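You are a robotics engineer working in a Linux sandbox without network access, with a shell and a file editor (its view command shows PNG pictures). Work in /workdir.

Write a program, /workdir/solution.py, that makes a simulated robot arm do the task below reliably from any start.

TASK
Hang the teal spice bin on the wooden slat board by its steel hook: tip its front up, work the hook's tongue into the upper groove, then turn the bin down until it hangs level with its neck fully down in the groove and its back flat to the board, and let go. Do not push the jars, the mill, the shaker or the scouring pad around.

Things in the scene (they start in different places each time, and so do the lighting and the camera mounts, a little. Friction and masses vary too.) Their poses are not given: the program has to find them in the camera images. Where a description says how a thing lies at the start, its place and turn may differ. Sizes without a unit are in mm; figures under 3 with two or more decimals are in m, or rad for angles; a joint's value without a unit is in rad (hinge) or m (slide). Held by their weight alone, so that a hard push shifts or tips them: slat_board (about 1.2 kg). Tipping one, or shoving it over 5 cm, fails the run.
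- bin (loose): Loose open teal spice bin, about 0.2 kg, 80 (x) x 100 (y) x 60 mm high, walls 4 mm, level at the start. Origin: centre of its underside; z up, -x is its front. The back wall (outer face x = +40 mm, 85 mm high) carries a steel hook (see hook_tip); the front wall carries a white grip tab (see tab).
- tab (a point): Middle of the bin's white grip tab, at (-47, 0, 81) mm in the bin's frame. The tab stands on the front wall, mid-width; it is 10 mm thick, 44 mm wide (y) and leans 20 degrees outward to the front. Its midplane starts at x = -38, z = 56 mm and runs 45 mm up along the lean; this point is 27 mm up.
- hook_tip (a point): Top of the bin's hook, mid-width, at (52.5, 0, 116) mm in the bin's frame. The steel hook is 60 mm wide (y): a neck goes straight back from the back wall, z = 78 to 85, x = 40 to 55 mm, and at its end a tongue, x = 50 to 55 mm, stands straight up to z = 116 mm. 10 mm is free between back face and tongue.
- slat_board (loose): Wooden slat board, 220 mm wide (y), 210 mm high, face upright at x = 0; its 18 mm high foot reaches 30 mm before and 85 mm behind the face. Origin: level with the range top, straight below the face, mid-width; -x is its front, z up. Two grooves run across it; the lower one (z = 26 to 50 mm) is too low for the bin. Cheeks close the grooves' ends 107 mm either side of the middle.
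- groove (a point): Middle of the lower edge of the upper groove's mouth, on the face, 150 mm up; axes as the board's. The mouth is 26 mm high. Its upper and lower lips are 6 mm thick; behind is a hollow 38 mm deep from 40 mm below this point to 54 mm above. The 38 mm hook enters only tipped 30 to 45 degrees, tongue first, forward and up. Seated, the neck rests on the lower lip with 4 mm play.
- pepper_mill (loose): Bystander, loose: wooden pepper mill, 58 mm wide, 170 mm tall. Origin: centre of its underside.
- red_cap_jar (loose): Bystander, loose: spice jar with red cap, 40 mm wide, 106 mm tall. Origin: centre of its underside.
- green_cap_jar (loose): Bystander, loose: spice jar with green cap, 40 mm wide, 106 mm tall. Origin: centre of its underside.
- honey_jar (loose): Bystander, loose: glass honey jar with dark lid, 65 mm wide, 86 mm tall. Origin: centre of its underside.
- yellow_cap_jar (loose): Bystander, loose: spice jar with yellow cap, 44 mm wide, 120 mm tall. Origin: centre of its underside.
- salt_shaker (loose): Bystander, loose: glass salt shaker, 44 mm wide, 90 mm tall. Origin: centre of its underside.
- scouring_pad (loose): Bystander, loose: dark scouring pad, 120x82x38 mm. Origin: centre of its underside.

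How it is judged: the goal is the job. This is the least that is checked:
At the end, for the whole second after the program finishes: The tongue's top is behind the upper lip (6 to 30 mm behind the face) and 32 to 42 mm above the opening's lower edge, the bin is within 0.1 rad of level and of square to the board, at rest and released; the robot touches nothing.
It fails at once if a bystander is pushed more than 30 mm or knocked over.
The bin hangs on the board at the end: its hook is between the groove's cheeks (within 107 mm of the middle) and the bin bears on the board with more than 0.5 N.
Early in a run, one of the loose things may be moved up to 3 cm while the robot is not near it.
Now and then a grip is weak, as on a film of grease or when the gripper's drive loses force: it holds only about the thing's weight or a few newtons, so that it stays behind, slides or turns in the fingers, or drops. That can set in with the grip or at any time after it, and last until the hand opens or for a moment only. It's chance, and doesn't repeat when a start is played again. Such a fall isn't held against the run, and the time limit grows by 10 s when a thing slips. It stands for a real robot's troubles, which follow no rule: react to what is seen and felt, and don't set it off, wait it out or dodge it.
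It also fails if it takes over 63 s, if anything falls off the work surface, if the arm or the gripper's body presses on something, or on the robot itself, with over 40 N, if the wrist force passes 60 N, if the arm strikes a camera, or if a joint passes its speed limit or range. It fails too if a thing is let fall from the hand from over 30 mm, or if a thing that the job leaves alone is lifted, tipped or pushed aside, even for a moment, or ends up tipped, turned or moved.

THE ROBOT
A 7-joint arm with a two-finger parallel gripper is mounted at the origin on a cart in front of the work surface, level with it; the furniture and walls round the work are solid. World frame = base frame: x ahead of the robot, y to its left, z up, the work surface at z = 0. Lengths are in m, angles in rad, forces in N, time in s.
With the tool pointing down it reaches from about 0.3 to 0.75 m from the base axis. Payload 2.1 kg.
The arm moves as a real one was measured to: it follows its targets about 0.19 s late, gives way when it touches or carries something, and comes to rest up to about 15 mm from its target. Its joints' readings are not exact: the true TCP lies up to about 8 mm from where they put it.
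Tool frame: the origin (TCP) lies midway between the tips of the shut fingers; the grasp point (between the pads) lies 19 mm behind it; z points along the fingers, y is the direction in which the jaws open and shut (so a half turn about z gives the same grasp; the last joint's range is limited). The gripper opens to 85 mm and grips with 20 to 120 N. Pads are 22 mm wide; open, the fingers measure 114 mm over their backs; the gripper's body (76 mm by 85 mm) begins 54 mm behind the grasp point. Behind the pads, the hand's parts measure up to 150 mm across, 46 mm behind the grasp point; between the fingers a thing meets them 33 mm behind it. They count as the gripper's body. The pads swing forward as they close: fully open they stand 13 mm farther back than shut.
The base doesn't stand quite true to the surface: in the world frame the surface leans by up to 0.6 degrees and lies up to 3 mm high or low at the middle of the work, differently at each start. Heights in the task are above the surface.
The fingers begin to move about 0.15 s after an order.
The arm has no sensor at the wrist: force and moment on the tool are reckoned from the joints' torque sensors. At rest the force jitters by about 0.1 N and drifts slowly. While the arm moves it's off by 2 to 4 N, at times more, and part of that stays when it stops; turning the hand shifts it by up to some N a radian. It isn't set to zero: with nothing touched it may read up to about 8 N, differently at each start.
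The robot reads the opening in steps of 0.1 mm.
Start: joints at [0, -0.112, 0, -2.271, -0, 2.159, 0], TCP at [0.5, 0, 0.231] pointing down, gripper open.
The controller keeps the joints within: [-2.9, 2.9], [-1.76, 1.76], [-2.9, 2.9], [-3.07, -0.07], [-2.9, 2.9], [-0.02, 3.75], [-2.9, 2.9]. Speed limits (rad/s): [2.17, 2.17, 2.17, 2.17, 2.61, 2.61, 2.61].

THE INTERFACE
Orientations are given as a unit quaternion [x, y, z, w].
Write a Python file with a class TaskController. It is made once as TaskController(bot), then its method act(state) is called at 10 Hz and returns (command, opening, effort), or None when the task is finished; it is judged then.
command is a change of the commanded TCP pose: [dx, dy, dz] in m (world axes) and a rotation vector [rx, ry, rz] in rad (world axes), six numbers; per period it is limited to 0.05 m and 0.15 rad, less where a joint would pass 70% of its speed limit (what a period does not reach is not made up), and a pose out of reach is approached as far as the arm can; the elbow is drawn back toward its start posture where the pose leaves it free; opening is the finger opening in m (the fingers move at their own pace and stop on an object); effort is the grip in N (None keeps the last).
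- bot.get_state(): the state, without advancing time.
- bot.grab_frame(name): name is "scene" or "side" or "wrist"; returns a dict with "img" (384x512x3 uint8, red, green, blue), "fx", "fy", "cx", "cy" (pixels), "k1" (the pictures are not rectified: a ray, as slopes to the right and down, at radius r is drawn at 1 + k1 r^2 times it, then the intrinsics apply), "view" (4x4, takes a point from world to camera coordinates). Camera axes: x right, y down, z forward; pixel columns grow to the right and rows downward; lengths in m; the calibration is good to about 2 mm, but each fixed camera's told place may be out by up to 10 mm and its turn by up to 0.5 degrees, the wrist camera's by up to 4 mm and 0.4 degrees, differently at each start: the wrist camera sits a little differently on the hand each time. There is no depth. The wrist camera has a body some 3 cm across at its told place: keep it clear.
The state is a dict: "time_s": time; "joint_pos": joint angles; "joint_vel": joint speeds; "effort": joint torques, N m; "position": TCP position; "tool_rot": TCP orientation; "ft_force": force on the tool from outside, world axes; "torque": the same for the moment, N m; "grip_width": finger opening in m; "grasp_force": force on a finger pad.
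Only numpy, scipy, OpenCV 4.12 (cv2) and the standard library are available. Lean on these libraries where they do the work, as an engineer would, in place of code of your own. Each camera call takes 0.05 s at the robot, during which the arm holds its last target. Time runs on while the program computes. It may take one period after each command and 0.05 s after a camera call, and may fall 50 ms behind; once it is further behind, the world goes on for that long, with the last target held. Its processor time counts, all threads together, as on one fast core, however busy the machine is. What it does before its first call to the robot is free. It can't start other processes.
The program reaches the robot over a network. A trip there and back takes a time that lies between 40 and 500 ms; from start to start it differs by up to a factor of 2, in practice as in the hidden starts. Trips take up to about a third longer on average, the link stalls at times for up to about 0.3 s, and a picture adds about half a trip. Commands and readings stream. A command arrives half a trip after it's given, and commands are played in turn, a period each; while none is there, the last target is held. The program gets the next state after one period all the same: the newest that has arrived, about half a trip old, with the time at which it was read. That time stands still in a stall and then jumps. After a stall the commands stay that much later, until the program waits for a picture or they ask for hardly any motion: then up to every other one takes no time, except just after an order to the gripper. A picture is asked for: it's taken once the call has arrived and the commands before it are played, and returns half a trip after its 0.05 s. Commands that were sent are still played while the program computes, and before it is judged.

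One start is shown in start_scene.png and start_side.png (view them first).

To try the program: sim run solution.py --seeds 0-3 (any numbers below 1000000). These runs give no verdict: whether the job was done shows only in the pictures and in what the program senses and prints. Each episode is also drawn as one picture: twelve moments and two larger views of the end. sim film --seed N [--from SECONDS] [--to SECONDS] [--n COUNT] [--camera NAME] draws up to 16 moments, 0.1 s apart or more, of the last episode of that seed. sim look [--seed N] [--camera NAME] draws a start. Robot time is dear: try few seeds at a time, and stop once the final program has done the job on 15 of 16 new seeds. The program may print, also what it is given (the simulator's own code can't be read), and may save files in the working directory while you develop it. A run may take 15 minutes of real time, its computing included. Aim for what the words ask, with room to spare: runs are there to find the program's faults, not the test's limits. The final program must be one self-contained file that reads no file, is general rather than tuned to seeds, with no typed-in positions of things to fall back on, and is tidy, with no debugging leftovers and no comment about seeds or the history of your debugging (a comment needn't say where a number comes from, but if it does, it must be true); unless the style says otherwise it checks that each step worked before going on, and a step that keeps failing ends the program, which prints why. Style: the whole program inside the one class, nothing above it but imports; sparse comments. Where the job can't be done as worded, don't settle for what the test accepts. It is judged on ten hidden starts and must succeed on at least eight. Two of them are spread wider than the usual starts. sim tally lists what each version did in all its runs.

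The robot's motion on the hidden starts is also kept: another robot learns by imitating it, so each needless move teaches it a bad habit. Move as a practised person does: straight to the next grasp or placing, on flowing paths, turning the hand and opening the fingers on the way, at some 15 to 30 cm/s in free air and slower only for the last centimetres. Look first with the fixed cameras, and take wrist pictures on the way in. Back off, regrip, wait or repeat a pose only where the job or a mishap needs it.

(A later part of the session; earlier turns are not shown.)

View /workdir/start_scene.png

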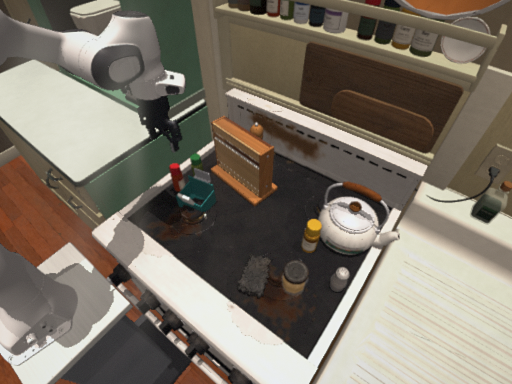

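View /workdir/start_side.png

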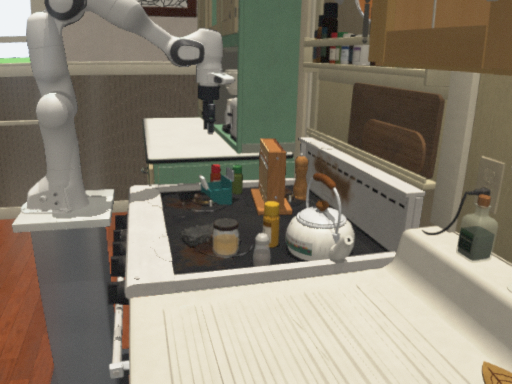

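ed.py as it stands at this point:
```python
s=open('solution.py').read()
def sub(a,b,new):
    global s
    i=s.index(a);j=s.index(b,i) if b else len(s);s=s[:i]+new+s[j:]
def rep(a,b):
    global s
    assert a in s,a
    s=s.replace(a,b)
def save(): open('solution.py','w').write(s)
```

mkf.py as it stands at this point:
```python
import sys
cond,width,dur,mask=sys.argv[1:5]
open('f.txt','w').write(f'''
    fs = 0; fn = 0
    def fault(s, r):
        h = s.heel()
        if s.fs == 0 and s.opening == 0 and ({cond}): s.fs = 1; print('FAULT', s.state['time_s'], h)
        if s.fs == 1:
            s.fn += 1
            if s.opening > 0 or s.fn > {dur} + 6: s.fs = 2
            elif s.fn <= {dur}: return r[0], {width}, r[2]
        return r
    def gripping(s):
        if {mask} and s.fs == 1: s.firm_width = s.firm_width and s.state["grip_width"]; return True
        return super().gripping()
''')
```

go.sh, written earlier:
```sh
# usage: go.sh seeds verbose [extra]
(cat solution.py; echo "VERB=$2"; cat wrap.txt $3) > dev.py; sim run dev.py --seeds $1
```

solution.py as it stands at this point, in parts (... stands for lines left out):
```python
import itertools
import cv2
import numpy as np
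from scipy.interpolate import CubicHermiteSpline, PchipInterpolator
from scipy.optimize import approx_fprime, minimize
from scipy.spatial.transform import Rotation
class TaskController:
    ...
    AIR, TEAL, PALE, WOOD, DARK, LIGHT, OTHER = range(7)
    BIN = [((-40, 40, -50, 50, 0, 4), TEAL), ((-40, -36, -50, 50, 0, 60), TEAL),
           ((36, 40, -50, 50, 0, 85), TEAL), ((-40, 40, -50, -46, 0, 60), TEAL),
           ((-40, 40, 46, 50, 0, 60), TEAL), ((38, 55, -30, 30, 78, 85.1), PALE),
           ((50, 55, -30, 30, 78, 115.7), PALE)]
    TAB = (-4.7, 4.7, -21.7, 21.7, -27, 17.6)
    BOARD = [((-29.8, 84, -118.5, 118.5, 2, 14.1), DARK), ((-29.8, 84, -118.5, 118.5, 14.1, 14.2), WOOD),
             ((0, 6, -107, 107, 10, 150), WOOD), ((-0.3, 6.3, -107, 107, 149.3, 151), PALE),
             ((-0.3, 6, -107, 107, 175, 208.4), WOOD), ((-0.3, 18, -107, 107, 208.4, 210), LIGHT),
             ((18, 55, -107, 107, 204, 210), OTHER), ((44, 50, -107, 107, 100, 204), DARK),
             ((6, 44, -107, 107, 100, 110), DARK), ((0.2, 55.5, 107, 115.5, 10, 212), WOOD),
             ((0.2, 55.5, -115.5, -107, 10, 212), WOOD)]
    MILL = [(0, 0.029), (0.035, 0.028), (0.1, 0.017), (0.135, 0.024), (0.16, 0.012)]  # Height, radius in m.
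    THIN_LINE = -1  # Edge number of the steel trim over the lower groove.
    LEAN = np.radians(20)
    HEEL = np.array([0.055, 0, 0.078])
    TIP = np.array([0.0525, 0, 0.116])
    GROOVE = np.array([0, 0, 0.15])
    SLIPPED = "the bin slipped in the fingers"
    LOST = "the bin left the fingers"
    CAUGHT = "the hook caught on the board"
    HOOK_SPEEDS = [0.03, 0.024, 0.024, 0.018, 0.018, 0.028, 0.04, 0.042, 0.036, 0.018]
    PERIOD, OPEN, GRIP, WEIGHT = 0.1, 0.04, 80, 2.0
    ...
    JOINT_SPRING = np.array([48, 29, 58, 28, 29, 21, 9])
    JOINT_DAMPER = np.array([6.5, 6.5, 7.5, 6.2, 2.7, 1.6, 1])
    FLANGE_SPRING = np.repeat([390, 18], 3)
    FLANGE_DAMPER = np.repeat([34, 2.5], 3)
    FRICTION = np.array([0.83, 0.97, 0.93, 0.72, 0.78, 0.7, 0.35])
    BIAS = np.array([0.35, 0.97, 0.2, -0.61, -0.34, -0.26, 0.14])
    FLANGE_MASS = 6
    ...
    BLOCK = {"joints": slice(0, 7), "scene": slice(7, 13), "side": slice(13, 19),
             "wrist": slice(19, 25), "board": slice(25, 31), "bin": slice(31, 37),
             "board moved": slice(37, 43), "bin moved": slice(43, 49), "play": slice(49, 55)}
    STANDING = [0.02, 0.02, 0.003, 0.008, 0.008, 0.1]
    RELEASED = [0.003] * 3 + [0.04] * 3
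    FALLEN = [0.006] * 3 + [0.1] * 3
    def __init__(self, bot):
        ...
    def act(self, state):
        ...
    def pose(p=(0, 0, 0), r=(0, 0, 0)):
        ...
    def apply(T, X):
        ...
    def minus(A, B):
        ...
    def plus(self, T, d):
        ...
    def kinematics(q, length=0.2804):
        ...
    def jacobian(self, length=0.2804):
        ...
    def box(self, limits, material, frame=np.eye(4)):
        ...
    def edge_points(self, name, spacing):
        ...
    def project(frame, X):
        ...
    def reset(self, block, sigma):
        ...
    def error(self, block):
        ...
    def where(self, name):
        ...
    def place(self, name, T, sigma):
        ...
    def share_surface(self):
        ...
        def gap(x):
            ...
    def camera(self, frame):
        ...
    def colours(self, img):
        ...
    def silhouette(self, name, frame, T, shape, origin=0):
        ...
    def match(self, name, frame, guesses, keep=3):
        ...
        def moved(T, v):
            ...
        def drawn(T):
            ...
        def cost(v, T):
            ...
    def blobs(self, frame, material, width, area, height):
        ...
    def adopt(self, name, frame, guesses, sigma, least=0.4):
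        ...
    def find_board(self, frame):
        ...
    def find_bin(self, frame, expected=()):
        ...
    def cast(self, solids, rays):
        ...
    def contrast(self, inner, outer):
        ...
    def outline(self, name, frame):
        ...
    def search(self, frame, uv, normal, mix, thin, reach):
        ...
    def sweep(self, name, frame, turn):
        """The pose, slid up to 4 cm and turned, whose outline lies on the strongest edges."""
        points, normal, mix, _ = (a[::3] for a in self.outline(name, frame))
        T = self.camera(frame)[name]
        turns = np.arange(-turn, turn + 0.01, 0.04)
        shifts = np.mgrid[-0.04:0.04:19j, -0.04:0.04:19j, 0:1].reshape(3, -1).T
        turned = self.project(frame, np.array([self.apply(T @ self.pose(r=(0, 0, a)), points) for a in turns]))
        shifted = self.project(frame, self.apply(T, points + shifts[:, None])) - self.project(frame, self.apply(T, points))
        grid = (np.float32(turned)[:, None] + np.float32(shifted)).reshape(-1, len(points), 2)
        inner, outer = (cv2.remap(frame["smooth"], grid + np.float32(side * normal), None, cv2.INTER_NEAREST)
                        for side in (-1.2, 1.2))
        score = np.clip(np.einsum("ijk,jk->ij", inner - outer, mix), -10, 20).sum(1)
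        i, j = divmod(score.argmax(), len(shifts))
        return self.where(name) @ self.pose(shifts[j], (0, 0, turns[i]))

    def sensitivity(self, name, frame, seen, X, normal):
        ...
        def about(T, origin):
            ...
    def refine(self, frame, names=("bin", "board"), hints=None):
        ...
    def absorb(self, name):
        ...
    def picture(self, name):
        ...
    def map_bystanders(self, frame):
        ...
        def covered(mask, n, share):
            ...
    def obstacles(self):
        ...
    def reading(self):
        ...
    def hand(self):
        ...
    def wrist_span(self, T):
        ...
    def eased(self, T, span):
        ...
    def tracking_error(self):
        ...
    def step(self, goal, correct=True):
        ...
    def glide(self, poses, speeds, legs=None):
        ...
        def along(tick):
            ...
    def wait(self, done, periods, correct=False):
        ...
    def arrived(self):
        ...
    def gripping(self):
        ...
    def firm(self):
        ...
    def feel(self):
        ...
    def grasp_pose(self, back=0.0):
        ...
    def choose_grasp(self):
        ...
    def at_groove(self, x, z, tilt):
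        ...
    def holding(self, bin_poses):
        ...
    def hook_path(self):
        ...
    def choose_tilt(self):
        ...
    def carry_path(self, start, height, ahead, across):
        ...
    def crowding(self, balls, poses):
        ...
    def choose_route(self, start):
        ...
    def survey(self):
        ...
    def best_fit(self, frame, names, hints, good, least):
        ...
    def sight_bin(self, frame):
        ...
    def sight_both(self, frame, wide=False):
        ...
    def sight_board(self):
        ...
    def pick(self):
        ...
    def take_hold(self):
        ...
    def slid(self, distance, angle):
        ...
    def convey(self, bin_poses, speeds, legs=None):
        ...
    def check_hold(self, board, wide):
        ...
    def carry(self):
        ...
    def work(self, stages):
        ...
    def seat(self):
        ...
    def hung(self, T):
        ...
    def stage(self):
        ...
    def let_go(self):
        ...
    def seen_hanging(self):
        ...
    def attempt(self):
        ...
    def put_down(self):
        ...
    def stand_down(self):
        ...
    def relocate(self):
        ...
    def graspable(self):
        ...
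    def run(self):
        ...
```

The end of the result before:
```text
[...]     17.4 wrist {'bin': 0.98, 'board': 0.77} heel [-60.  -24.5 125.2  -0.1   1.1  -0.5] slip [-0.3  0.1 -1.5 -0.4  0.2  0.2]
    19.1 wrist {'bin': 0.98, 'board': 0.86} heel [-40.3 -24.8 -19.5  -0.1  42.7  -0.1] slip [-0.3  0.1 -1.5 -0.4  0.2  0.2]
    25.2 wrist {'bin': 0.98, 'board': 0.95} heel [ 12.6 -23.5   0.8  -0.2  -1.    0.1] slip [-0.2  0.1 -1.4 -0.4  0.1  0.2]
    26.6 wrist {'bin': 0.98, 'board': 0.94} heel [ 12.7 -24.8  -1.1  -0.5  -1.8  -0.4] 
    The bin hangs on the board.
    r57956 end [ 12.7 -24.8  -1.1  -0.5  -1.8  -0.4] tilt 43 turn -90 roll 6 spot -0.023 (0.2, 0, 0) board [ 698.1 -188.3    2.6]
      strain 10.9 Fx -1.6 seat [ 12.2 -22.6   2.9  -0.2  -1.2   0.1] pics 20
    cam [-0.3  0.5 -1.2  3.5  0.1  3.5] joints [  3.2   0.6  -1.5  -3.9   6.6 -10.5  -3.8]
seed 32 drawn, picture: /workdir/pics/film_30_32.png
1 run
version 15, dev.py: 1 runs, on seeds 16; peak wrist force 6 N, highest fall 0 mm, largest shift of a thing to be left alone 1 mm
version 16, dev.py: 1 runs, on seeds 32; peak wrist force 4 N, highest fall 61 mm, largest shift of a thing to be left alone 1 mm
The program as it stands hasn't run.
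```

```bash
cd /workdir && export OMP_NUM_THREADS=1 && python3 - <<'E'
import pickle,numpy as np,ast,re
for n in ('r55963','r56043','r56908'):
    log=pickle.load(open('d/%s.pk'%n,'rb'))[0]
    t=np.array([l['st']['time_s'] for l in log]);p=np.array([l['st']['position'] for l in log]);T=np.arange(0,t[-1],.3)
    P=np.array([np.interp(T,t,c) for c in p.T]).T;print(n,(np.linalg.norm(np.diff(P,axis=0),axis=1)/.003).round().astype(int).tolist())
log=pickle.load(open('d/r57956.pk','rb'))[0];H=[l for l in log if l['hook'] and l['st']['time_s']>15]
print([round(float(np.linalg.norm((l['trim']-H[0]['trim']+l['miss'])[[0,2]]))*1e3,1) for l in H])
s=open('solution.py').read()
print([(i+1,len(l)) for i,l in enumerate(s.splitlines()) if len(l)>120],len(s.splitlines()))
names=set(re.findall(r'def (\w+)',s))|set(re.findall(r'self\.(\w+)',s))|set(re.findall(r'\b[A-Z_]{3,}\b',s))
print([n for n in names if len(re.findall(r'\b'+n+r'\b',s))<2])
E
sed -n '/-- plans/,$p' solution.py
```

```text
r55963 [0, 0, 2, 5, 7, 8, 8, 6, 4, 4, 8, 14, 4, 6, 6, 2, 1, 0, 8, 8, 20, 18, 14, 4, 3, 4, 4, 3, 1, 1, 1, 3, 3, 2, 2, 2, 2, 2, 2, 2, 3, 3, 3, 3, 3, 2, 1, 0, 0, 0, 10]
r56043 [0, 0, 3, 11, 13, 14, 11, 6, 5, 14, 6, 5, 6, 4, 1, 0, 4, 10, 12, 16, 22, 11, 2, 4, 4, 5, 2, 2, 1, 3, 3, 2, 3, 2, 2, 2, 2, 1, 2, 3, 3, 3, 3, 3, 2, 1, 1, 0, 0, 6, 15]
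r56908 [0, 0, 1, 5, 7, 9, 9, 6, 9, 12, 3, 7, 5, 1, 1, 0, 8, 7, 15, 14, 6, 6, 5, 4, 3, 1, 1, 2, 3, 2, 2, 2, 2, 2, 3, 1, 2, 3, 3, 3, 3, 3, 2, 1, 0, 0, 0, 0, 11]
[7.7, 2.6, 1.3, 1.3, 1.4, 1.2, 0.8, 1.1, 1.4, 1.4, 1.3, 1.3, 1.4, 1.6, 1.6, 3.8, 3.8, 1.8, 2.2, 2.6, 3.1, 3.2, 3.2, 3.4, 3.5, 3.7, 3.4, 3.1, 2.0, 4.3, 4.8, 4.6, 4.6, 4.6, 4.3, 4.0, 3.6, 3.7, 3.1, 2.3, 1.3, 0.8, 1.2, 1.6, 1.9, 2.2, 2.6, 2.7, 2.7, 2.8, 3.4, 4.2]
[(377, 123)] 951
['MORPH_CLOSE', 'INTER_LINEAR', 'INTER_NEAREST', 'MORPH_OPEN', 'CC_STAT_AREA', 'act', 'BORDER_REPLICATE', '__init__']
    # ---------------------------------------------------------------- plans

    def grasp_pose(self, back=0.0):
        """The hand on the tab, or drawn back along it, in the bin's frame."""
        return (self.tab @ self.pose(r=(self.hand_roll, 0, 0))
                @ self.pose((0, 0, back - 0.019), (0, 0, self.hand_turn)) @ self.pose(r=(np.pi, 0, 0)))

    def choose_grasp(self):
        """Picks the hand's half turn and its roll on the tab's flats, by running the arm's kinematics ahead."""
        costs = {}
        for grasp in itertools.product((-np.pi / 2, np.pi / 2), np.radians(np.arange(-18, 19, 6))):
            self.hand_turn, self.hand_roll = grasp
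            self.choose_tilt()
            poses = [self.goal] + [self.eased(self.where("bin") @ self.grasp_pose(b), 0.234) for b in (0.115, 0)]
            poses.append(self.at_groove(-62, 30, 0) @ self.grasp_pose())
            q, agility, widest = np.array(self.state["joint_pos"]), 1, 0
            for a, b in zip(poses, poses[1:]):
                for part in np.linspace(0, self.minus(b, a), 6)[1:]:
                    T, J = self.kinematics(q)
                    U, S, V = np.linalg.svd(J)
                    q += self.minus(self.plus(a, part), T) @ U / S @ V[:6] - 0.12 * V[6] * (V[6, [2, 4]] @ q[[2, 4]])
                    agility, widest = min(agility, S[-1]), max(widest, np.abs(q[::2]).max())
            costs[grasp] = (4 * max(0.075 - agility, 0) + max(widest - 2.55, 0) + 0.2 * abs(self.hand_roll)
                            + 0.04 * abs(self.minus(poses[1], poses[0])[5]) + 0.08 * (self.hand_turn > 0) - self.tilt)
        self.hand_turn, self.hand_roll = min(costs, key=costs.get)

    def at_groove(self, x, z, tilt):
        """The bin with its hook's heel x mm behind the face and z mm above the lower lip."""
        heel = self.GROOVE + (x / 1000, self.spot, z / 1000)
        return self.where("board") @ self.pose(heel, (0, tilt, 0)) @ self.pose(-self.HEEL)

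    def holding(self, bin_poses):
        return [T @ np.linalg.inv(self.where("bin")) for T in bin_poses]

    def hook_path(self):
        """Bin poses from before the mouth to just above the seat, keeping midway between the lips."""
        t = self.tilt
        low, high = (13 - (3 - x) / np.tan(t) - 2.5 / np.sin(t) for x in (-12, -4))
        return [self.at_groove(*k) for k in (
            (-44, low - 11, t), (-24, low - 6.5, t), (-12, low, t), (-4, high, t), (1.5, 4.8, t - 0.04),
            (7, 5.7, 0.75 * t), (10.8, 5.7, 0.52 * t), (12.5, 5.5, 0.2), (13.7, 4.5, 0.05), (15.5, 2.5, 0))]

    def choose_tilt(self):
        """The steepest tilt, which gives the most play, that leaves the elbow some bend."""
        for self.tilt in np.radians(np.arange(43, 31, -1)):
            if self.wrist_span(self.at_groove(0, 4, self.tilt) @ self.grasp_pose()) < 0.708:
                break

    def carry_path(self, start, height, ahead, across):
        """Bin poses: just off the surface, past the bystanders, level before the groove, tipped."""
        level, R = self.at_groove(-62, 1000 * height - 72, 0), self.where("board")[:3, :3]
        way = self.minus(level, start)
        part = np.r_[R @ (way[:3] @ R * (ahead, across, 0.8 if ahead else 0.95)), way[3:] * across]
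        return [self.pose((0, 0, 0.025)) @ start, self.plus(start, part), level, self.hook_path()[0]]

    def crowding(self, balls, poses):
        """A cost that grows as the bin, moving through the poses, comes within 3.5 cm of the balls."""
        knots = np.array([self.apply(np.linalg.inv(T), balls[:, :3]) for T in poses])
        outside = np.abs(np.linspace(knots[:-1], knots[1:], 6) - (0, 0, 0.04)) - (0.04, 0.05, 0.04)
        gap = np.linalg.norm(np.maximum(outside, 0), axis=3) + np.minimum(outside.max(3), 0) - balls[:, 3]
        return np.sum((1 - gap.min((0, 2), initial=0.035) / 0.035) ** 2)

    def choose_route(self, start):
        """Picks the place along the groove and the lowest way there that keep clear of the bystanders."""
        balls, ends = self.obstacles(), np.array([start[:2, 3], self.at_groove(-30, 0, 0)[:2, 3]])
        balls = balls[np.all((balls[:, :2] > ends.min(0) - 0.16) & (balls[:, :2] < ends.max(0) + 0.16), axis=1)]
        costs = {}
        for self.spot in np.linspace(-0.069, 0.069, 13):
            poses = [self.at_groove(-62, 68, 0), *self.hook_path()[::3]]
            costs[self.spot] = self.crowding(balls, poses) + 30 * self.spot ** 2
        self.spot = min(costs, key=costs.get)
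        routes = [(height, *bend) for height in (0.1, 0.14, 0.2) for bend in ((0.3, 0.3), (0.2, 0.9), (0, 0))]
        return min(routes, key=lambda r: self.crowding(balls, self.carry_path(start, *r)) + r[0] - 0.1 * r[1])

    # ---------------------------------------------------------------- the job

    def survey(self):
        frame = self.picture("scene")
        if not (self.find_bin(frame) and self.find_board(frame)):
            return "the bin or the board is not to be seen"
        self.share_surface()
        self.map_bystanders(frame)
        self.sight_bin(self.picture("wrist"))

    def best_fit(self, frame, names, hints, good, least):
        """Refines from each hinted pose of the last-named thing until it fits well. Keeps the best, if any good."""
        before = kept = self.x, self.P
        best = dict.fromkeys(names, -1)
        for hint in hints:
            self.x, self.P = (a.copy() for a in before)
            fit = self.refine(frame, names, {names[-1]: hint()})
            if sum(fit.values()) > sum(best.values()):
                best, kept = fit, (self.x, self.P)
            if fit[names[-1]] > good:
                break
        self.x, self.P = kept if min(best.values()) >= least else before
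        return best

    def sight_bin(self, frame):
        """Corrects the bin's pose from a wrist picture, allowing that it was moved or slid down the fingers."""
        T = self.where("bin")
        if self.held:
            hints = [lambda slid=slid: self.pose((0, 0, slid)) @ T for slid in (0, 0.01, 0.02, 0.03)]
        else:
            hints = [lambda: T, lambda: self.match("bin", frame, [T])[1]]
        return self.best_fit(frame, ["bin"], hints, 0.72, 0.5)["bin"] >= 0.5

    def sight_both(self, frame, wide=False):
        """Corrects both poses from a wrist picture. A wide search allows for a board that was moved unseen."""
        T = self.where("board")
        far = [-0.02, 0.02] if wide else []
        shifts = sorted(itertools.product([0, -0.008, 0.008, *far], [0, *far], [0]), key=np.linalg.norm)
        hints = [lambda shift=shift: T @ self.pose(shift) for shift in shifts]
        return min(self.best_fit(frame, ["bin", "board"], hints, 0.75, 0.5).values()) >= 0.5

    def sight_board(self):
        """Checks from afar whether the board has been moved, unless the arm hides it."""
        frame, T = self.picture("scene"), self.where("board")
        self.best_fit(frame, ["board"], [lambda: T, lambda: self.sweep("board", frame, 0.24)], 0.85, 0.4)
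        return frame

    def pick(self):
        self.choose_grasp()
        backs, speeds = [0.115, 0.06, 0.035, 0], [0.19, 0.13, 0.09, 0.05]
        near = np.linalg.norm(self.minus(self.where("bin") @ self.grasp_pose(backs[1]), self.goal)[:3]) < 0.035
        for leg, legs in ((0, 1), (1, 1), (2, None))[int(near):]:
            poses = [self.eased(self.where("bin") @ self.grasp_pose(back), 0.234) for back in backs[leg:]]
            yield from self.glide(poses, speeds[leg:], legs)
            if legs and not self.sight_bin(self.picture("wrist")):
                return "the bin is not where it was seen"
        yield from self.wait(self.arrived, 6, correct=True)
        self.opening = 0
        yield self.step(self.goal)

        # While the fingers close, see whether anything has been moved and plan the way.
        self.map_bystanders(self.sight_board())
        self.rest = self.where("bin")
        self.choose_tilt()
        self.route = self.choose_route(self.rest)
        self.choose_tilt()
        yield from self.wait(self.gripping, 8)
        frame = self.picture("wrist")
        if not self.gripping():
            return "the fingers have no hold on the tab"
        self.take_hold()
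        self.sight_bin(frame)
        self.gripped = self.where("bin")

    def take_hold(self):
        """The pads fix the tab's plane; where the tab lies in that plane is known less well."""
        grasp, b = self.grasp_pose(), self.BLOCK["bin"]
        d = self.minus(np.linalg.inv(self.hand()) @ self.rest @ grasp, np.eye(4)) * (1, 0, 1, 0, 1, 0)
        self.place("bin", self.pose(d[:3], d[3:]) @ np.linalg.inv(grasp), [0.002, 0.0005, 0.002, 0.008, 0.02, 0.005])
        R = grasp[:3, :3]
        A = np.block([[R, np.cross(grasp[:3, 3], R.T).T], [np.zeros((3, 3)), R]])
        self.P[b, b] = A @ self.P[b, b] @ A.T
        self.held, self.firm_width = True, self.state["grip_width"]

    def slid(self, distance, angle):
        slip = self.minus(self.where("bin") @ self.tab, self.gripped @ self.tab)
        return np.linalg.norm(slip[:3]) > distance or np.linalg.norm(slip[3:]) > angle

    def convey(self, bin_poses, speeds, legs=None):
        """Glides with the bin. If the grip gave way for a moment only, goes on with the bin as it now sits."""
        trouble = yield from self.glide(self.holding(bin_poses), speeds, legs)
        if trouble != self.SLIPPED or not self.sight_bin(self.picture("wrist")):
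            return trouble
        if not self.firm() or self.slid(0.013, 0.15):
            return trouble
        self.gripped, n = self.where("bin"), self.passed
        return (yield from self.glide(self.holding(bin_poses[n:]), speeds[n:], legs and legs - n))

    def check_hold(self, board, wide):
        frame = self.picture("wrist")
        both = board and self.sight_both(frame, wide)
        if not (both or self.sight_bin(frame)) or self.slid(0.004, 0.06):
            return self.SLIPPED
        if board and not both:
            self.sight_board()
            if not self.sight_both(frame):
                return "the groove cannot be made out"

    def carry(self):
        self.load = self.WEIGHT
        speeds = [0.07, 0.17, 0.16, 0.075]
        for first, legs in ((0, 1), (1, 2), (3, 1)):
            poses = self.carry_path(self.rest, *self.route)
            if trouble := (yield from self.convey(poses[first:], speeds[first:], legs)):
                return trouble
            if first == 3:
                yield from self.wait(self.arrived, 3, correct=True)
            if trouble := self.check_hold(board=first > 0, wide=first == 1):
                return trouble

    def work(self, stages):
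        """Moves the bin through those poses of the hook's path. If it catches, the arm eases off."""
        path = self.hook_path()
        self.free_trim, self.free_force = self.trim.copy(), np.array(self.state["ft_force"])
        trouble = yield from self.convey([path[i] for i in stages], [self.HOOK_SPEEDS[i] for i in stages])
        if trouble == self.CAUGHT:
            self.goal, self.trim = self.hand(), self.free_trim
        self.free_trim = None
        return trouble

    def seat(self):
        """Hands the weight over to the lip, leaning the bin lightly on the board, until it is seen to sit."""
        for press in (1.5, 3.0):
            seat = self.holding([self.at_groove(15 + press / 2, -press, 0)])[0]
            for left in range(5, 0, -1):
                self.load *= (left - 1) / left
                yield self.step(self.plus(self.goal, self.minus(seat, self.goal) / left), False)
            frame = self.picture("wrist")
            if not (self.sight_both(frame) or self.sight_bin(frame)):
                return self.SLIPPED
            if self.hung(self.hand() @ self.where("bin")):
                return None
        return self.CAUGHT

    def hung(self, T):
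        T = np.linalg.inv(self.where("board")) @ T
        x, y, z = self.apply(T, self.TIP) - self.GROOVE
        level = np.linalg.norm(self.minus(T, np.eye(4))[3:]) < 0.08
        return level and 0.004 < x < 0.02 and abs(y) < 0.08 and 0.034 < z < 0.0405

    def stage(self):
        """Which pose of the hook's path the held bin is nearest to; None if it is away from the groove."""
        T, marks = self.hand() @ self.where("bin"), np.array([self.HEEL, self.TIP])
        gaps = [np.abs(self.apply(T, marks) - self.apply(P, marks))[:, ::2].max() for P in self.hook_path()]
        return int(np.argmin(gaps)) if min(gaps) < 0.025 else None

    def let_go(self):
        if self.held:
            self.place("bin", self.hand() @ self.where("bin"), self.RELEASED)
        self.held = False
        self.opening, self.load = self.OPEN, 0.0
        yield from self.wait(lambda: self.state["grip_width"] > 0.02, 12)
        away = self.goal @ self.pose((0, 0, -0.075))
        if self.goal[:3, 2] @ self.where("board")[:3, 0] < 0:
            away = self.at_groove(-110, 100, 0) @ self.grasp_pose()
        yield from self.glide([away], [0.1])
        yield self.step(self.goal, False)

    def seen_hanging(self):
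        frame = self.picture("wrist")
        return (self.sight_both(frame) or self.sight_bin(frame)) and self.hung(self.where("bin"))

    def attempt(self):
        if trouble := (yield from self.pick()):
            return trouble
        stage = self.stage()
        if stage is None and (trouble := (yield from self.carry())):
            return trouble
        if trouble := (yield from self.work(range(stage or 1, 10))) or (yield from self.seat()):
            return trouble
        yield from self.let_go()
        return None if self.seen_hanging() else "the bin is not seen to hang level in the groove"

    # ---------------------------------------------------------------- mishaps

    def put_down(self):
        """Works an ill-held bin on into the groove if its heel is over the lip, or else out of it, looking often."""
        self.firm_width, self.onward = None, np.zeros(6)
        for _ in range(7):
            frame = self.picture("wrist")
            if self.feel():
                return
            if not self.sight_both(frame):
                self.sight_bin(frame)
            T = np.linalg.inv(self.where("board")) @ self.hand() @ self.where("bin")
            heel, tip = self.apply(T, np.array([self.HEEL, self.TIP])) - self.GROOVE
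            stage = self.stage()
            if not stage or tip[0] < 0.002:
                return (yield from self.stand_down())
            if heel[0] < (0 if heel[2] > -0.003 else 0.006):
                yield from self.work(range(min(stage, 3))[::-1])
            elif stage < 8:
                yield from self.work((stage + 1, stage + 2))
            else:
                return (yield from self.seat())

    def stand_down(self):
        """Stands the held bin where it came from or before the board, whichever is nearer and free."""
        now = self.goal @ self.where("bin")
        spot = min((self.rest, self.at_groove(-75, -72, 0)), key=lambda T: np.linalg.norm((T - now)[:2, 3])
                   + (T is not self.rest) * self.crowding(self.obstacles(), [T, T]))
        far = np.linalg.norm((spot - now)[:2, 3]) > 0.04
        above = self.pose((0, 0, (now - spot)[2, 3] * (1 if far else 0.4))) @ spot
        if not (yield from self.glide(self.holding([above, spot]), [0.15, 0.09])):
            self.load = 0.0
            yield from self.wait(self.arrived, 4)

    def relocate(self):
        """Finds the bin again: where it was let go, on the board, where it was taken from, or anywhere."""
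        frame, T = self.picture("wrist"), self.where("bin")
        guesses = [T, self.match("bin", frame, [T])[1], self.at_groove(12, 0, -0.035)]
        guesses += [self.rest] * (self.rest is not None)
        return (self.adopt("bin", frame, guesses, self.RELEASED, 0.75)
                or self.find_bin(self.sight_board(), guesses) or self.find_bin(frame, guesses))

    def graspable(self):
        """Whether the bin stands about upright, with room for the hand before the board."""
        body = self.box((-65, 65, -45, 45, 45, 130), self.OTHER, self.where("bin") @ self.tab)["corners"]
        x, y, z = self.apply(np.linalg.inv(self.where("board")), body).T
        return self.where("bin")[2, 2] > 0.7 and not np.any((x > 0) & (np.abs(y) < 0.13) & (z < 0.215))

    def run(self):
        self.command = self.goal = self.reading()
        self.trail = [self.goal] * 8
        if trouble := self.survey():
            return print(f"Giving up: {trouble}.")
        for _ in range(4):
            if not (trouble := (yield from self.attempt())):
                return print("The bin hangs on the board.")
            print(f"At {self.state['time_s']:.1f} s {trouble}.")
            if self.held and trouble != self.LOST:
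                yield from self.put_down()
            if self.opening == 0:
                yield from self.let_go()
            if not self.relocate():
                return print("Giving up: the bin cannot be found again.")
            if self.hung(self.where("bin")):
                return print("The bin hangs on the board.")
            if not self.graspable():
                return print("Giving up: the bin lies so that its tab cannot be grasped.")
        print(f"Giving up after four tries: {trouble}.")
```

```bash
cd /workdir && export OMP_NUM_THREADS=1 && python3 - <<'E'
from ed import *
sub("    def survey","    def best_fit",'''    def survey(self):
        scene, wrist = self.picture("scene"), self.picture("wrist")
        if not (self.find_bin(scene) or self.find_bin(self.picture("side")) or self.find_bin(wrist)):
            return "the bin is not to be seen"
        if not (self.find_board(scene) or self.find_board(self.picture("side"))):
            return "the board is not to be seen"
        self.share_surface()
        self.map_bystanders(scene)
        self.sight_bin(wrist)

''')
rep("0.034 < z < 0.0405","0.034 < z < 0.0412")
rep('''        spot = min((self.rest, self.at_groove(-75, -72, 0)), key=lambda T: np.linalg.norm((T - now)[:2, 3])
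                   + (T is not self.rest) * self.crowding(self.obstacles(), [T, T]))
''','''        spots = [T for T in (self.rest, self.at_groove(-75, -72, 0)) if T[2, 3] < 0.03]
        spot = min(spots, key=lambda T: np.linalg.norm((T - now)[:2, 3])
                   + (T is not self.rest) * self.crowding(self.obstacles(), [T, T]))
''')
rep('''        shifted = self.project(frame, self.apply(T, points + shifts[:, None])) - self.project(frame, self.apply(T, points))
''','''        shifted = self.project(frame, self.apply(T, points + shifts[:, None]))
        shifted -= self.project(frame, self.apply(T, points))
''')
save()
E
grep -l stills.pk *.py *.sh; ls d old; 
python3 mkf.py "s.free_trim is not None and h[0]>-34" 0.0108 1 1; sh go.sh 31 1 f.txt | sed -n '1,2p;/Traceback/,$p;/FAULT/,$p'; sim tally | tail -2
```

```text
mk.py
obs.py
obs2.py
t5.py
d:
probe2_715.pk
r55762.pk
r55963.pk
r56043.pk
r56353.pk
r56617.pk
r56626.pk
r56666.pk
r56671.pk
r56733.pk
r56836.pk
r56908.pk
r57016.pk
r57956.pk
s0.pk
s1.pk
s2.pk
s3.pk
stills.pk

old:
k.pk
r55703.pk
r56021.pk
r56666.pk
r56821.pk
r56902.pk
seed 31: ran (39.13 s, 0.92 s of it while the program computed)
  peaks (forces smoothed over 0.04 s; joint_speed as a share of its limit): {'wrist_N': 6.28, 'joint_speed': 0.66}
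    FAULT 9.1667 [-27.3   0.1 -15.9  -0.   38.7  -0. ]
    At 10.9 s the hook caught on the board.
    11.3 wrist {'bin': 0.85, 'board': 0.13} heel [ 4.7  0.  -5.4 -0.8 33.8 -0.2] slip [-0.5 -0.7 11.7  1.1  0.4  0.1]
    11.3 wrist {'bin': 0.98, 'board': 0.11} heel [19.   6.   0.3 -1.  33.6  0.1] slip [-0.8 -0.7  5.3  1.5  0.4  0.1]
    11.3 wrist {'bin': 0.87, 'board': 1.0} heel [-7.4 -0.2 -6.5 -0.9 34.2 -0.1] slip [-0.4 -0.9 11.7  1.2  0.5  0. ]
    12.7 wrist {'bin': 0.97, 'board': 1.0} heel [-45.8  -0.6 -30.4   0.2  39.4  -0.4] slip [ 0.2 -1.2 20.2  0.9  0.4  0. ]
    15.9 wrist {'bin': 0.56} heel [-66.3  -2.1 -78.4   0.4   8.3  -0.3] 
    15.9 wrist {'bin': 0.57} heel [-66.2  -2.  -79.    0.4   8.5  -0.2] 
    15.9 wrist {'bin': 0.82} heel [-75.8  -0.6 -70.5   0.   -0.6   0.2] 
    15.9 wrist {'bin': 0.8} heel [-75.2  -0.4 -70.8  -0.1  -0.7   0.2] 
    15.9 wrist {'bin': 0.18} heel [14.5 -0.1 -1.6  1.7 -0.4  2.3] 
    15.9 wrist {'bin': 0.16} heel [15.4 -3.4 -2.3  0.  -0.4  0.5] 
    15.9 wrist {'bin': 0.0} heel [-199.2 -118.7  -70.7   -0.3   -0.1   -8.9] 
    15.9 wrist {'bin': 0.0} heel [-199.2 -118.7  -70.7   -0.3   -0.1   -8.9] 
    16.4 wrist {'bin': 0.79} heel [-75.3  -0.5 -70.6  -0.2  -0.8   0.2] 
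    16.9 wrist {'bin': 0.83} heel [-74.7  -0.8 -71.2  -0.3  -0.5   0. ] 
    18.8 scene {'board': 0.87} heel [-74.8  -0.1 -71.2  -0.3  -0.5   0. ] 
    19.2 wrist {'bin': 0.98} heel [-73.6   0.4 -70.4  -0.4  -0.9  -0.1] slip [ 0.1 -0.1 -0.4 -0.3 -6.3 -0.1]
    19.7 wrist {'bin': 0.98} heel [-72.4  -0.3 -49.7  -0.3  -0.9  -0.1] slip [-0.1  0.1  0.1  0.1  0.   0. ]
    20.4 wrist {'bin': 1.0, 'board': 0.73} heel [-63.5  -0.2  30.7  -0.2  -0.1   0.1] slip [-0.   0.1  0.   0.1 -0.  -0. ]
    20.4 wrist {'bin': 1.0, 'board': 0.73} heel [-63.5  -0.2  30.7  -0.2  -0.1   0.1] slip [-0.   0.1  0.   0.1 -0.  -0. ]
    20.4 wrist {'bin': 1.0, 'board': 0.73} heel [-63.5  -0.2  30.7  -0.2  -0.1   0.1] slip [-0.   0.1  0.   0.1 -0.  -0. ]
    20.4 wrist {'bin': 1.0, 'board': 0.48} heel [-63.7  13.5  30.7  -0.2  -0.1   0.1] slip [ 0.   0.1  0.3  0.1 -0.1 -0. ]
    20.4 wrist {'bin': 1.0, 'board': 0.73} heel [-63.5  -0.2  30.7  -0.2  -0.1   0.1] slip [-0.   0.1  0.   0.1 -0.  -0. ]
    20.4 wrist {'bin': 0.99, 'board': 0.19} heel [-52.4   5.8  31.1  -0.2  -0.1  -3.4] slip [ 0.   0.1  0.1  0.1 -0.1 -0. ]
    20.4 wrist {'bin': 0.99, 'board': 0.29} heel [-63.9  -0.2  31.2  -0.2  -0.1   0.1] slip [-0.1  0.1 -0.2  0.1 -0.  -0. ]
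    20.4 wrist {'bin': 1.0, 'board': 0.46} heel [-63.8  13.5  30.7  -0.2  -0.1   0.1] slip [ 0.   0.1  0.3  0.1 -0.1 -0. ]
    20.4 wrist {'bin': 1.0, 'board': 0.73} heel [-63.5  -0.2  30.8  -0.2  -0.1   0.1] slip [-0.   0.1  0.   0.1 -0.  -0. ]
    20.4 wrist {'bin': 1.0, 'board': 0.48} heel [-63.7  13.4  30.7  -0.2  -0.1   0.1] slip [ 0.   0.1  0.3  0.1 -0.1 -0. ]
    20.4 wrist {'bin': 1.0, 'board': 0.51} heel [-63.9  -9.6  30.8  -0.1  -0.1   0.2] slip [ 0.   0.1  0.2  0.1 -0.1 -0. ]
    20.4 wrist {'bin': 0.99, 'board': 0.06} heel [-50.5  17.3  31.1  -0.1  -0.1  -3.8] slip [ 0.1  0.1  0.1  0.1 -0.1 -0. ]
    20.4 wrist {'bin': 0.99, 'board': 0.1} heel [-54.9  -3.5  31.2  -0.2  -0.1  -6.3] slip [ 0.   0.1  0.1  0.1 -0.1 -0. ]
    20.4 wrist {'bin': 1.0, 'board': 0.73} heel [-63.5  -0.2  30.7  -0.2  -0.1   0.1] slip [-0.   0.1  0.   0.1 -0.  -0. ]
    20.4 wrist {'bin': 0.99, 'board': 0.03} heel [-82.7  -0.3  31.3  -0.2  -0.1  -5. ] slip [-0.   0.1  0.   0.1 -0.  -0. ]
    20.9 wrist {'bin': 0.99} heel [-59.4   1.2  19.7   0.3   3.6   0.3] slip [ 0.   0.1  0.1  0.1 -0.1 -0. ]
    22.3 wrist {'bin': 0.99, 'board': 0.59} heel [-41.2  -1.2 -31.    0.6  38.5  -0.9] slip [-0.3 -0.7  4.2 -0.1  0.1 -0. ]
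    22.3 wrist {'bin': 0.99, 'board': 0.26} heel [-31.9   1.6 -31.    0.   38.5   0.6] slip [-0.2 -0.6  4.  -0.1  0.2 -0. ]
    22.3 wrist {'bin': 0.99, 'board': 0.59} heel [-41.2  -1.2 -31.    0.6  38.5  -0.9] slip [-0.3 -0.7  4.2 -0.1  0.1 -0. ]
    At 22.3 s the bin slipped in the fingers.
    22.4 wrist {'bin': 0.99, 'board': 0.56} heel [-41.3  -1.1 -30.2   0.5  38.5  -0.9] slip [-0.4 -0.7  4.3 -0.1  0.2 -0. ]
    22.4 wrist {'bin': 0.99, 'board': 0.3} heel [-31.5  -1.4 -30.3  -0.1  38.5   0.9] slip [-0.3 -0.7  4.2 -0.1  0.2 -0. ]
    22.4 wrist {'bin': 0.99, 'board': 0.57} heel [-41.3  -1.2 -30.2   0.5  38.5  -0.9] slip [-0.4 -0.7  4.3 -0.1  0.2 -0. ]
    25.4 wrist {'bin': 0.78} heel [-78.8  -1.2 -72.1  -0.2   0.2   0.1] 
    25.4 wrist {'bin': 0.88} heel [-78.5  -1.4 -72.5  -0.1   0.5   0.1] 
    25.4 wrist {'bin': 0.85} heel [-78.5  -1.3 -72.3  -0.2   0.4   0.1] 
    25.4 wrist {'bin': 0.88} heel [-78.5  -1.4 -72.5  -0.1   0.5   0.1] 
    25.4 wrist {'bin': 0.35} heel [ 5.6 -4.5  1.  -1.5 -0.  -2.4] 
    25.4 wrist {'bin': 0.31} heel [ 1.4 -5.7  3.4 -0.1  0.5 -2.6] 
    25.4 wrist {'bin': 0.88} heel [-78.2  -1.3 -72.6  -0.1   0.4   0.1] 
    25.4 wrist {'bin': 0.88} heel [-78.4  -1.4 -72.5  -0.1   0.5   0.1] 
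    25.9 wrist {'bin': 0.86} heel [-78.6  -1.2 -72.4  -0.1   0.4   0.1] 
    27.6 scene {'board': 0.88} heel [-78.6  -1.  -72.4  -0.1   0.4   0.1] 
    27.9 wrist {'bin': 0.98} heel [-77.3  -0.9 -71.2  -0.5  -0.6  -0.1] slip [ 0.2  0.1 -0.2  0.1  6.1  0.1]
    28.4 wrist {'bin': 0.99} heel [-75.4   1.  -51.   -0.2  -0.1   0.3] slip [-0.   0.   0.1  0.1  0.   0. ]
    29.1 wrist {'bin': 0.99, 'board': 0.8} heel [-62.    3.1  31.6   0.3  -0.3   0.3] slip [ 0.   0.   0.2  0.1 -0.1 -0. ]
    30.6 wrist {'bin': 0.99, 'board': 0.59} heel [-41.1  -0.3 -26.4   0.5  38.1  -0.5] slip [ 0.1 -0.1  0.4  0.  -0.1 -0. ]
    30.6 wrist {'bin': 0.99, 'board': 0.23} heel [-37.    7.8 -26.5   1.3  38.1  -2.8] slip [ 0.1 -0.1  0.4  0.  -0.1 -0. ]
    30.6 wrist {'bin': 0.99, 'board': 0.61} heel [-41.1  -0.3 -26.4   0.5  38.1  -0.5] slip [ 0.1 -0.1  0.4  0.  -0.1 -0. ]
    36.3 wrist {'bin': 0.95, 'board': 0.76} heel [14.6  1.2  1.2 -0.5 -1.5  0.1] slip [-0.5  0.2  4.1  0.3  0.2  0.1]
    37.8 wrist {'bin': 0.92, 'board': 0.76} heel [12.9 -0.1 -0.2 -0.4 -2.3 -0.1] 
    The bin hangs on the board.
    r56978 end [12.9 -0.1 -0.2 -0.4 -2.3 -0.1] tilt 38 turn -90 roll 0 spot 0.0 (0.1, 0.3, 0.3) board [ 758.2 -159.1    1.7]
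      strain 12.9 Fx -6.6 seat [14.1  1.3  6.  -0.3 -1.3  0.4] pics 30
    cam [ 2.4 -2.5  1.7  1.5  4.   4.6] joints [  5.    6.5  -3.   -2.6   6.6 -11.3  -4.3]
seed 31 drawn, picture: /workdir/pics/film_31_31.png
1 run
version 17, dev.py: 1 runs, on seeds 31; peak wrist force 6 N, highest fall 0 mm, largest shift of a thing to be left alone 1 mm
The program as it stands hasn't run.
```

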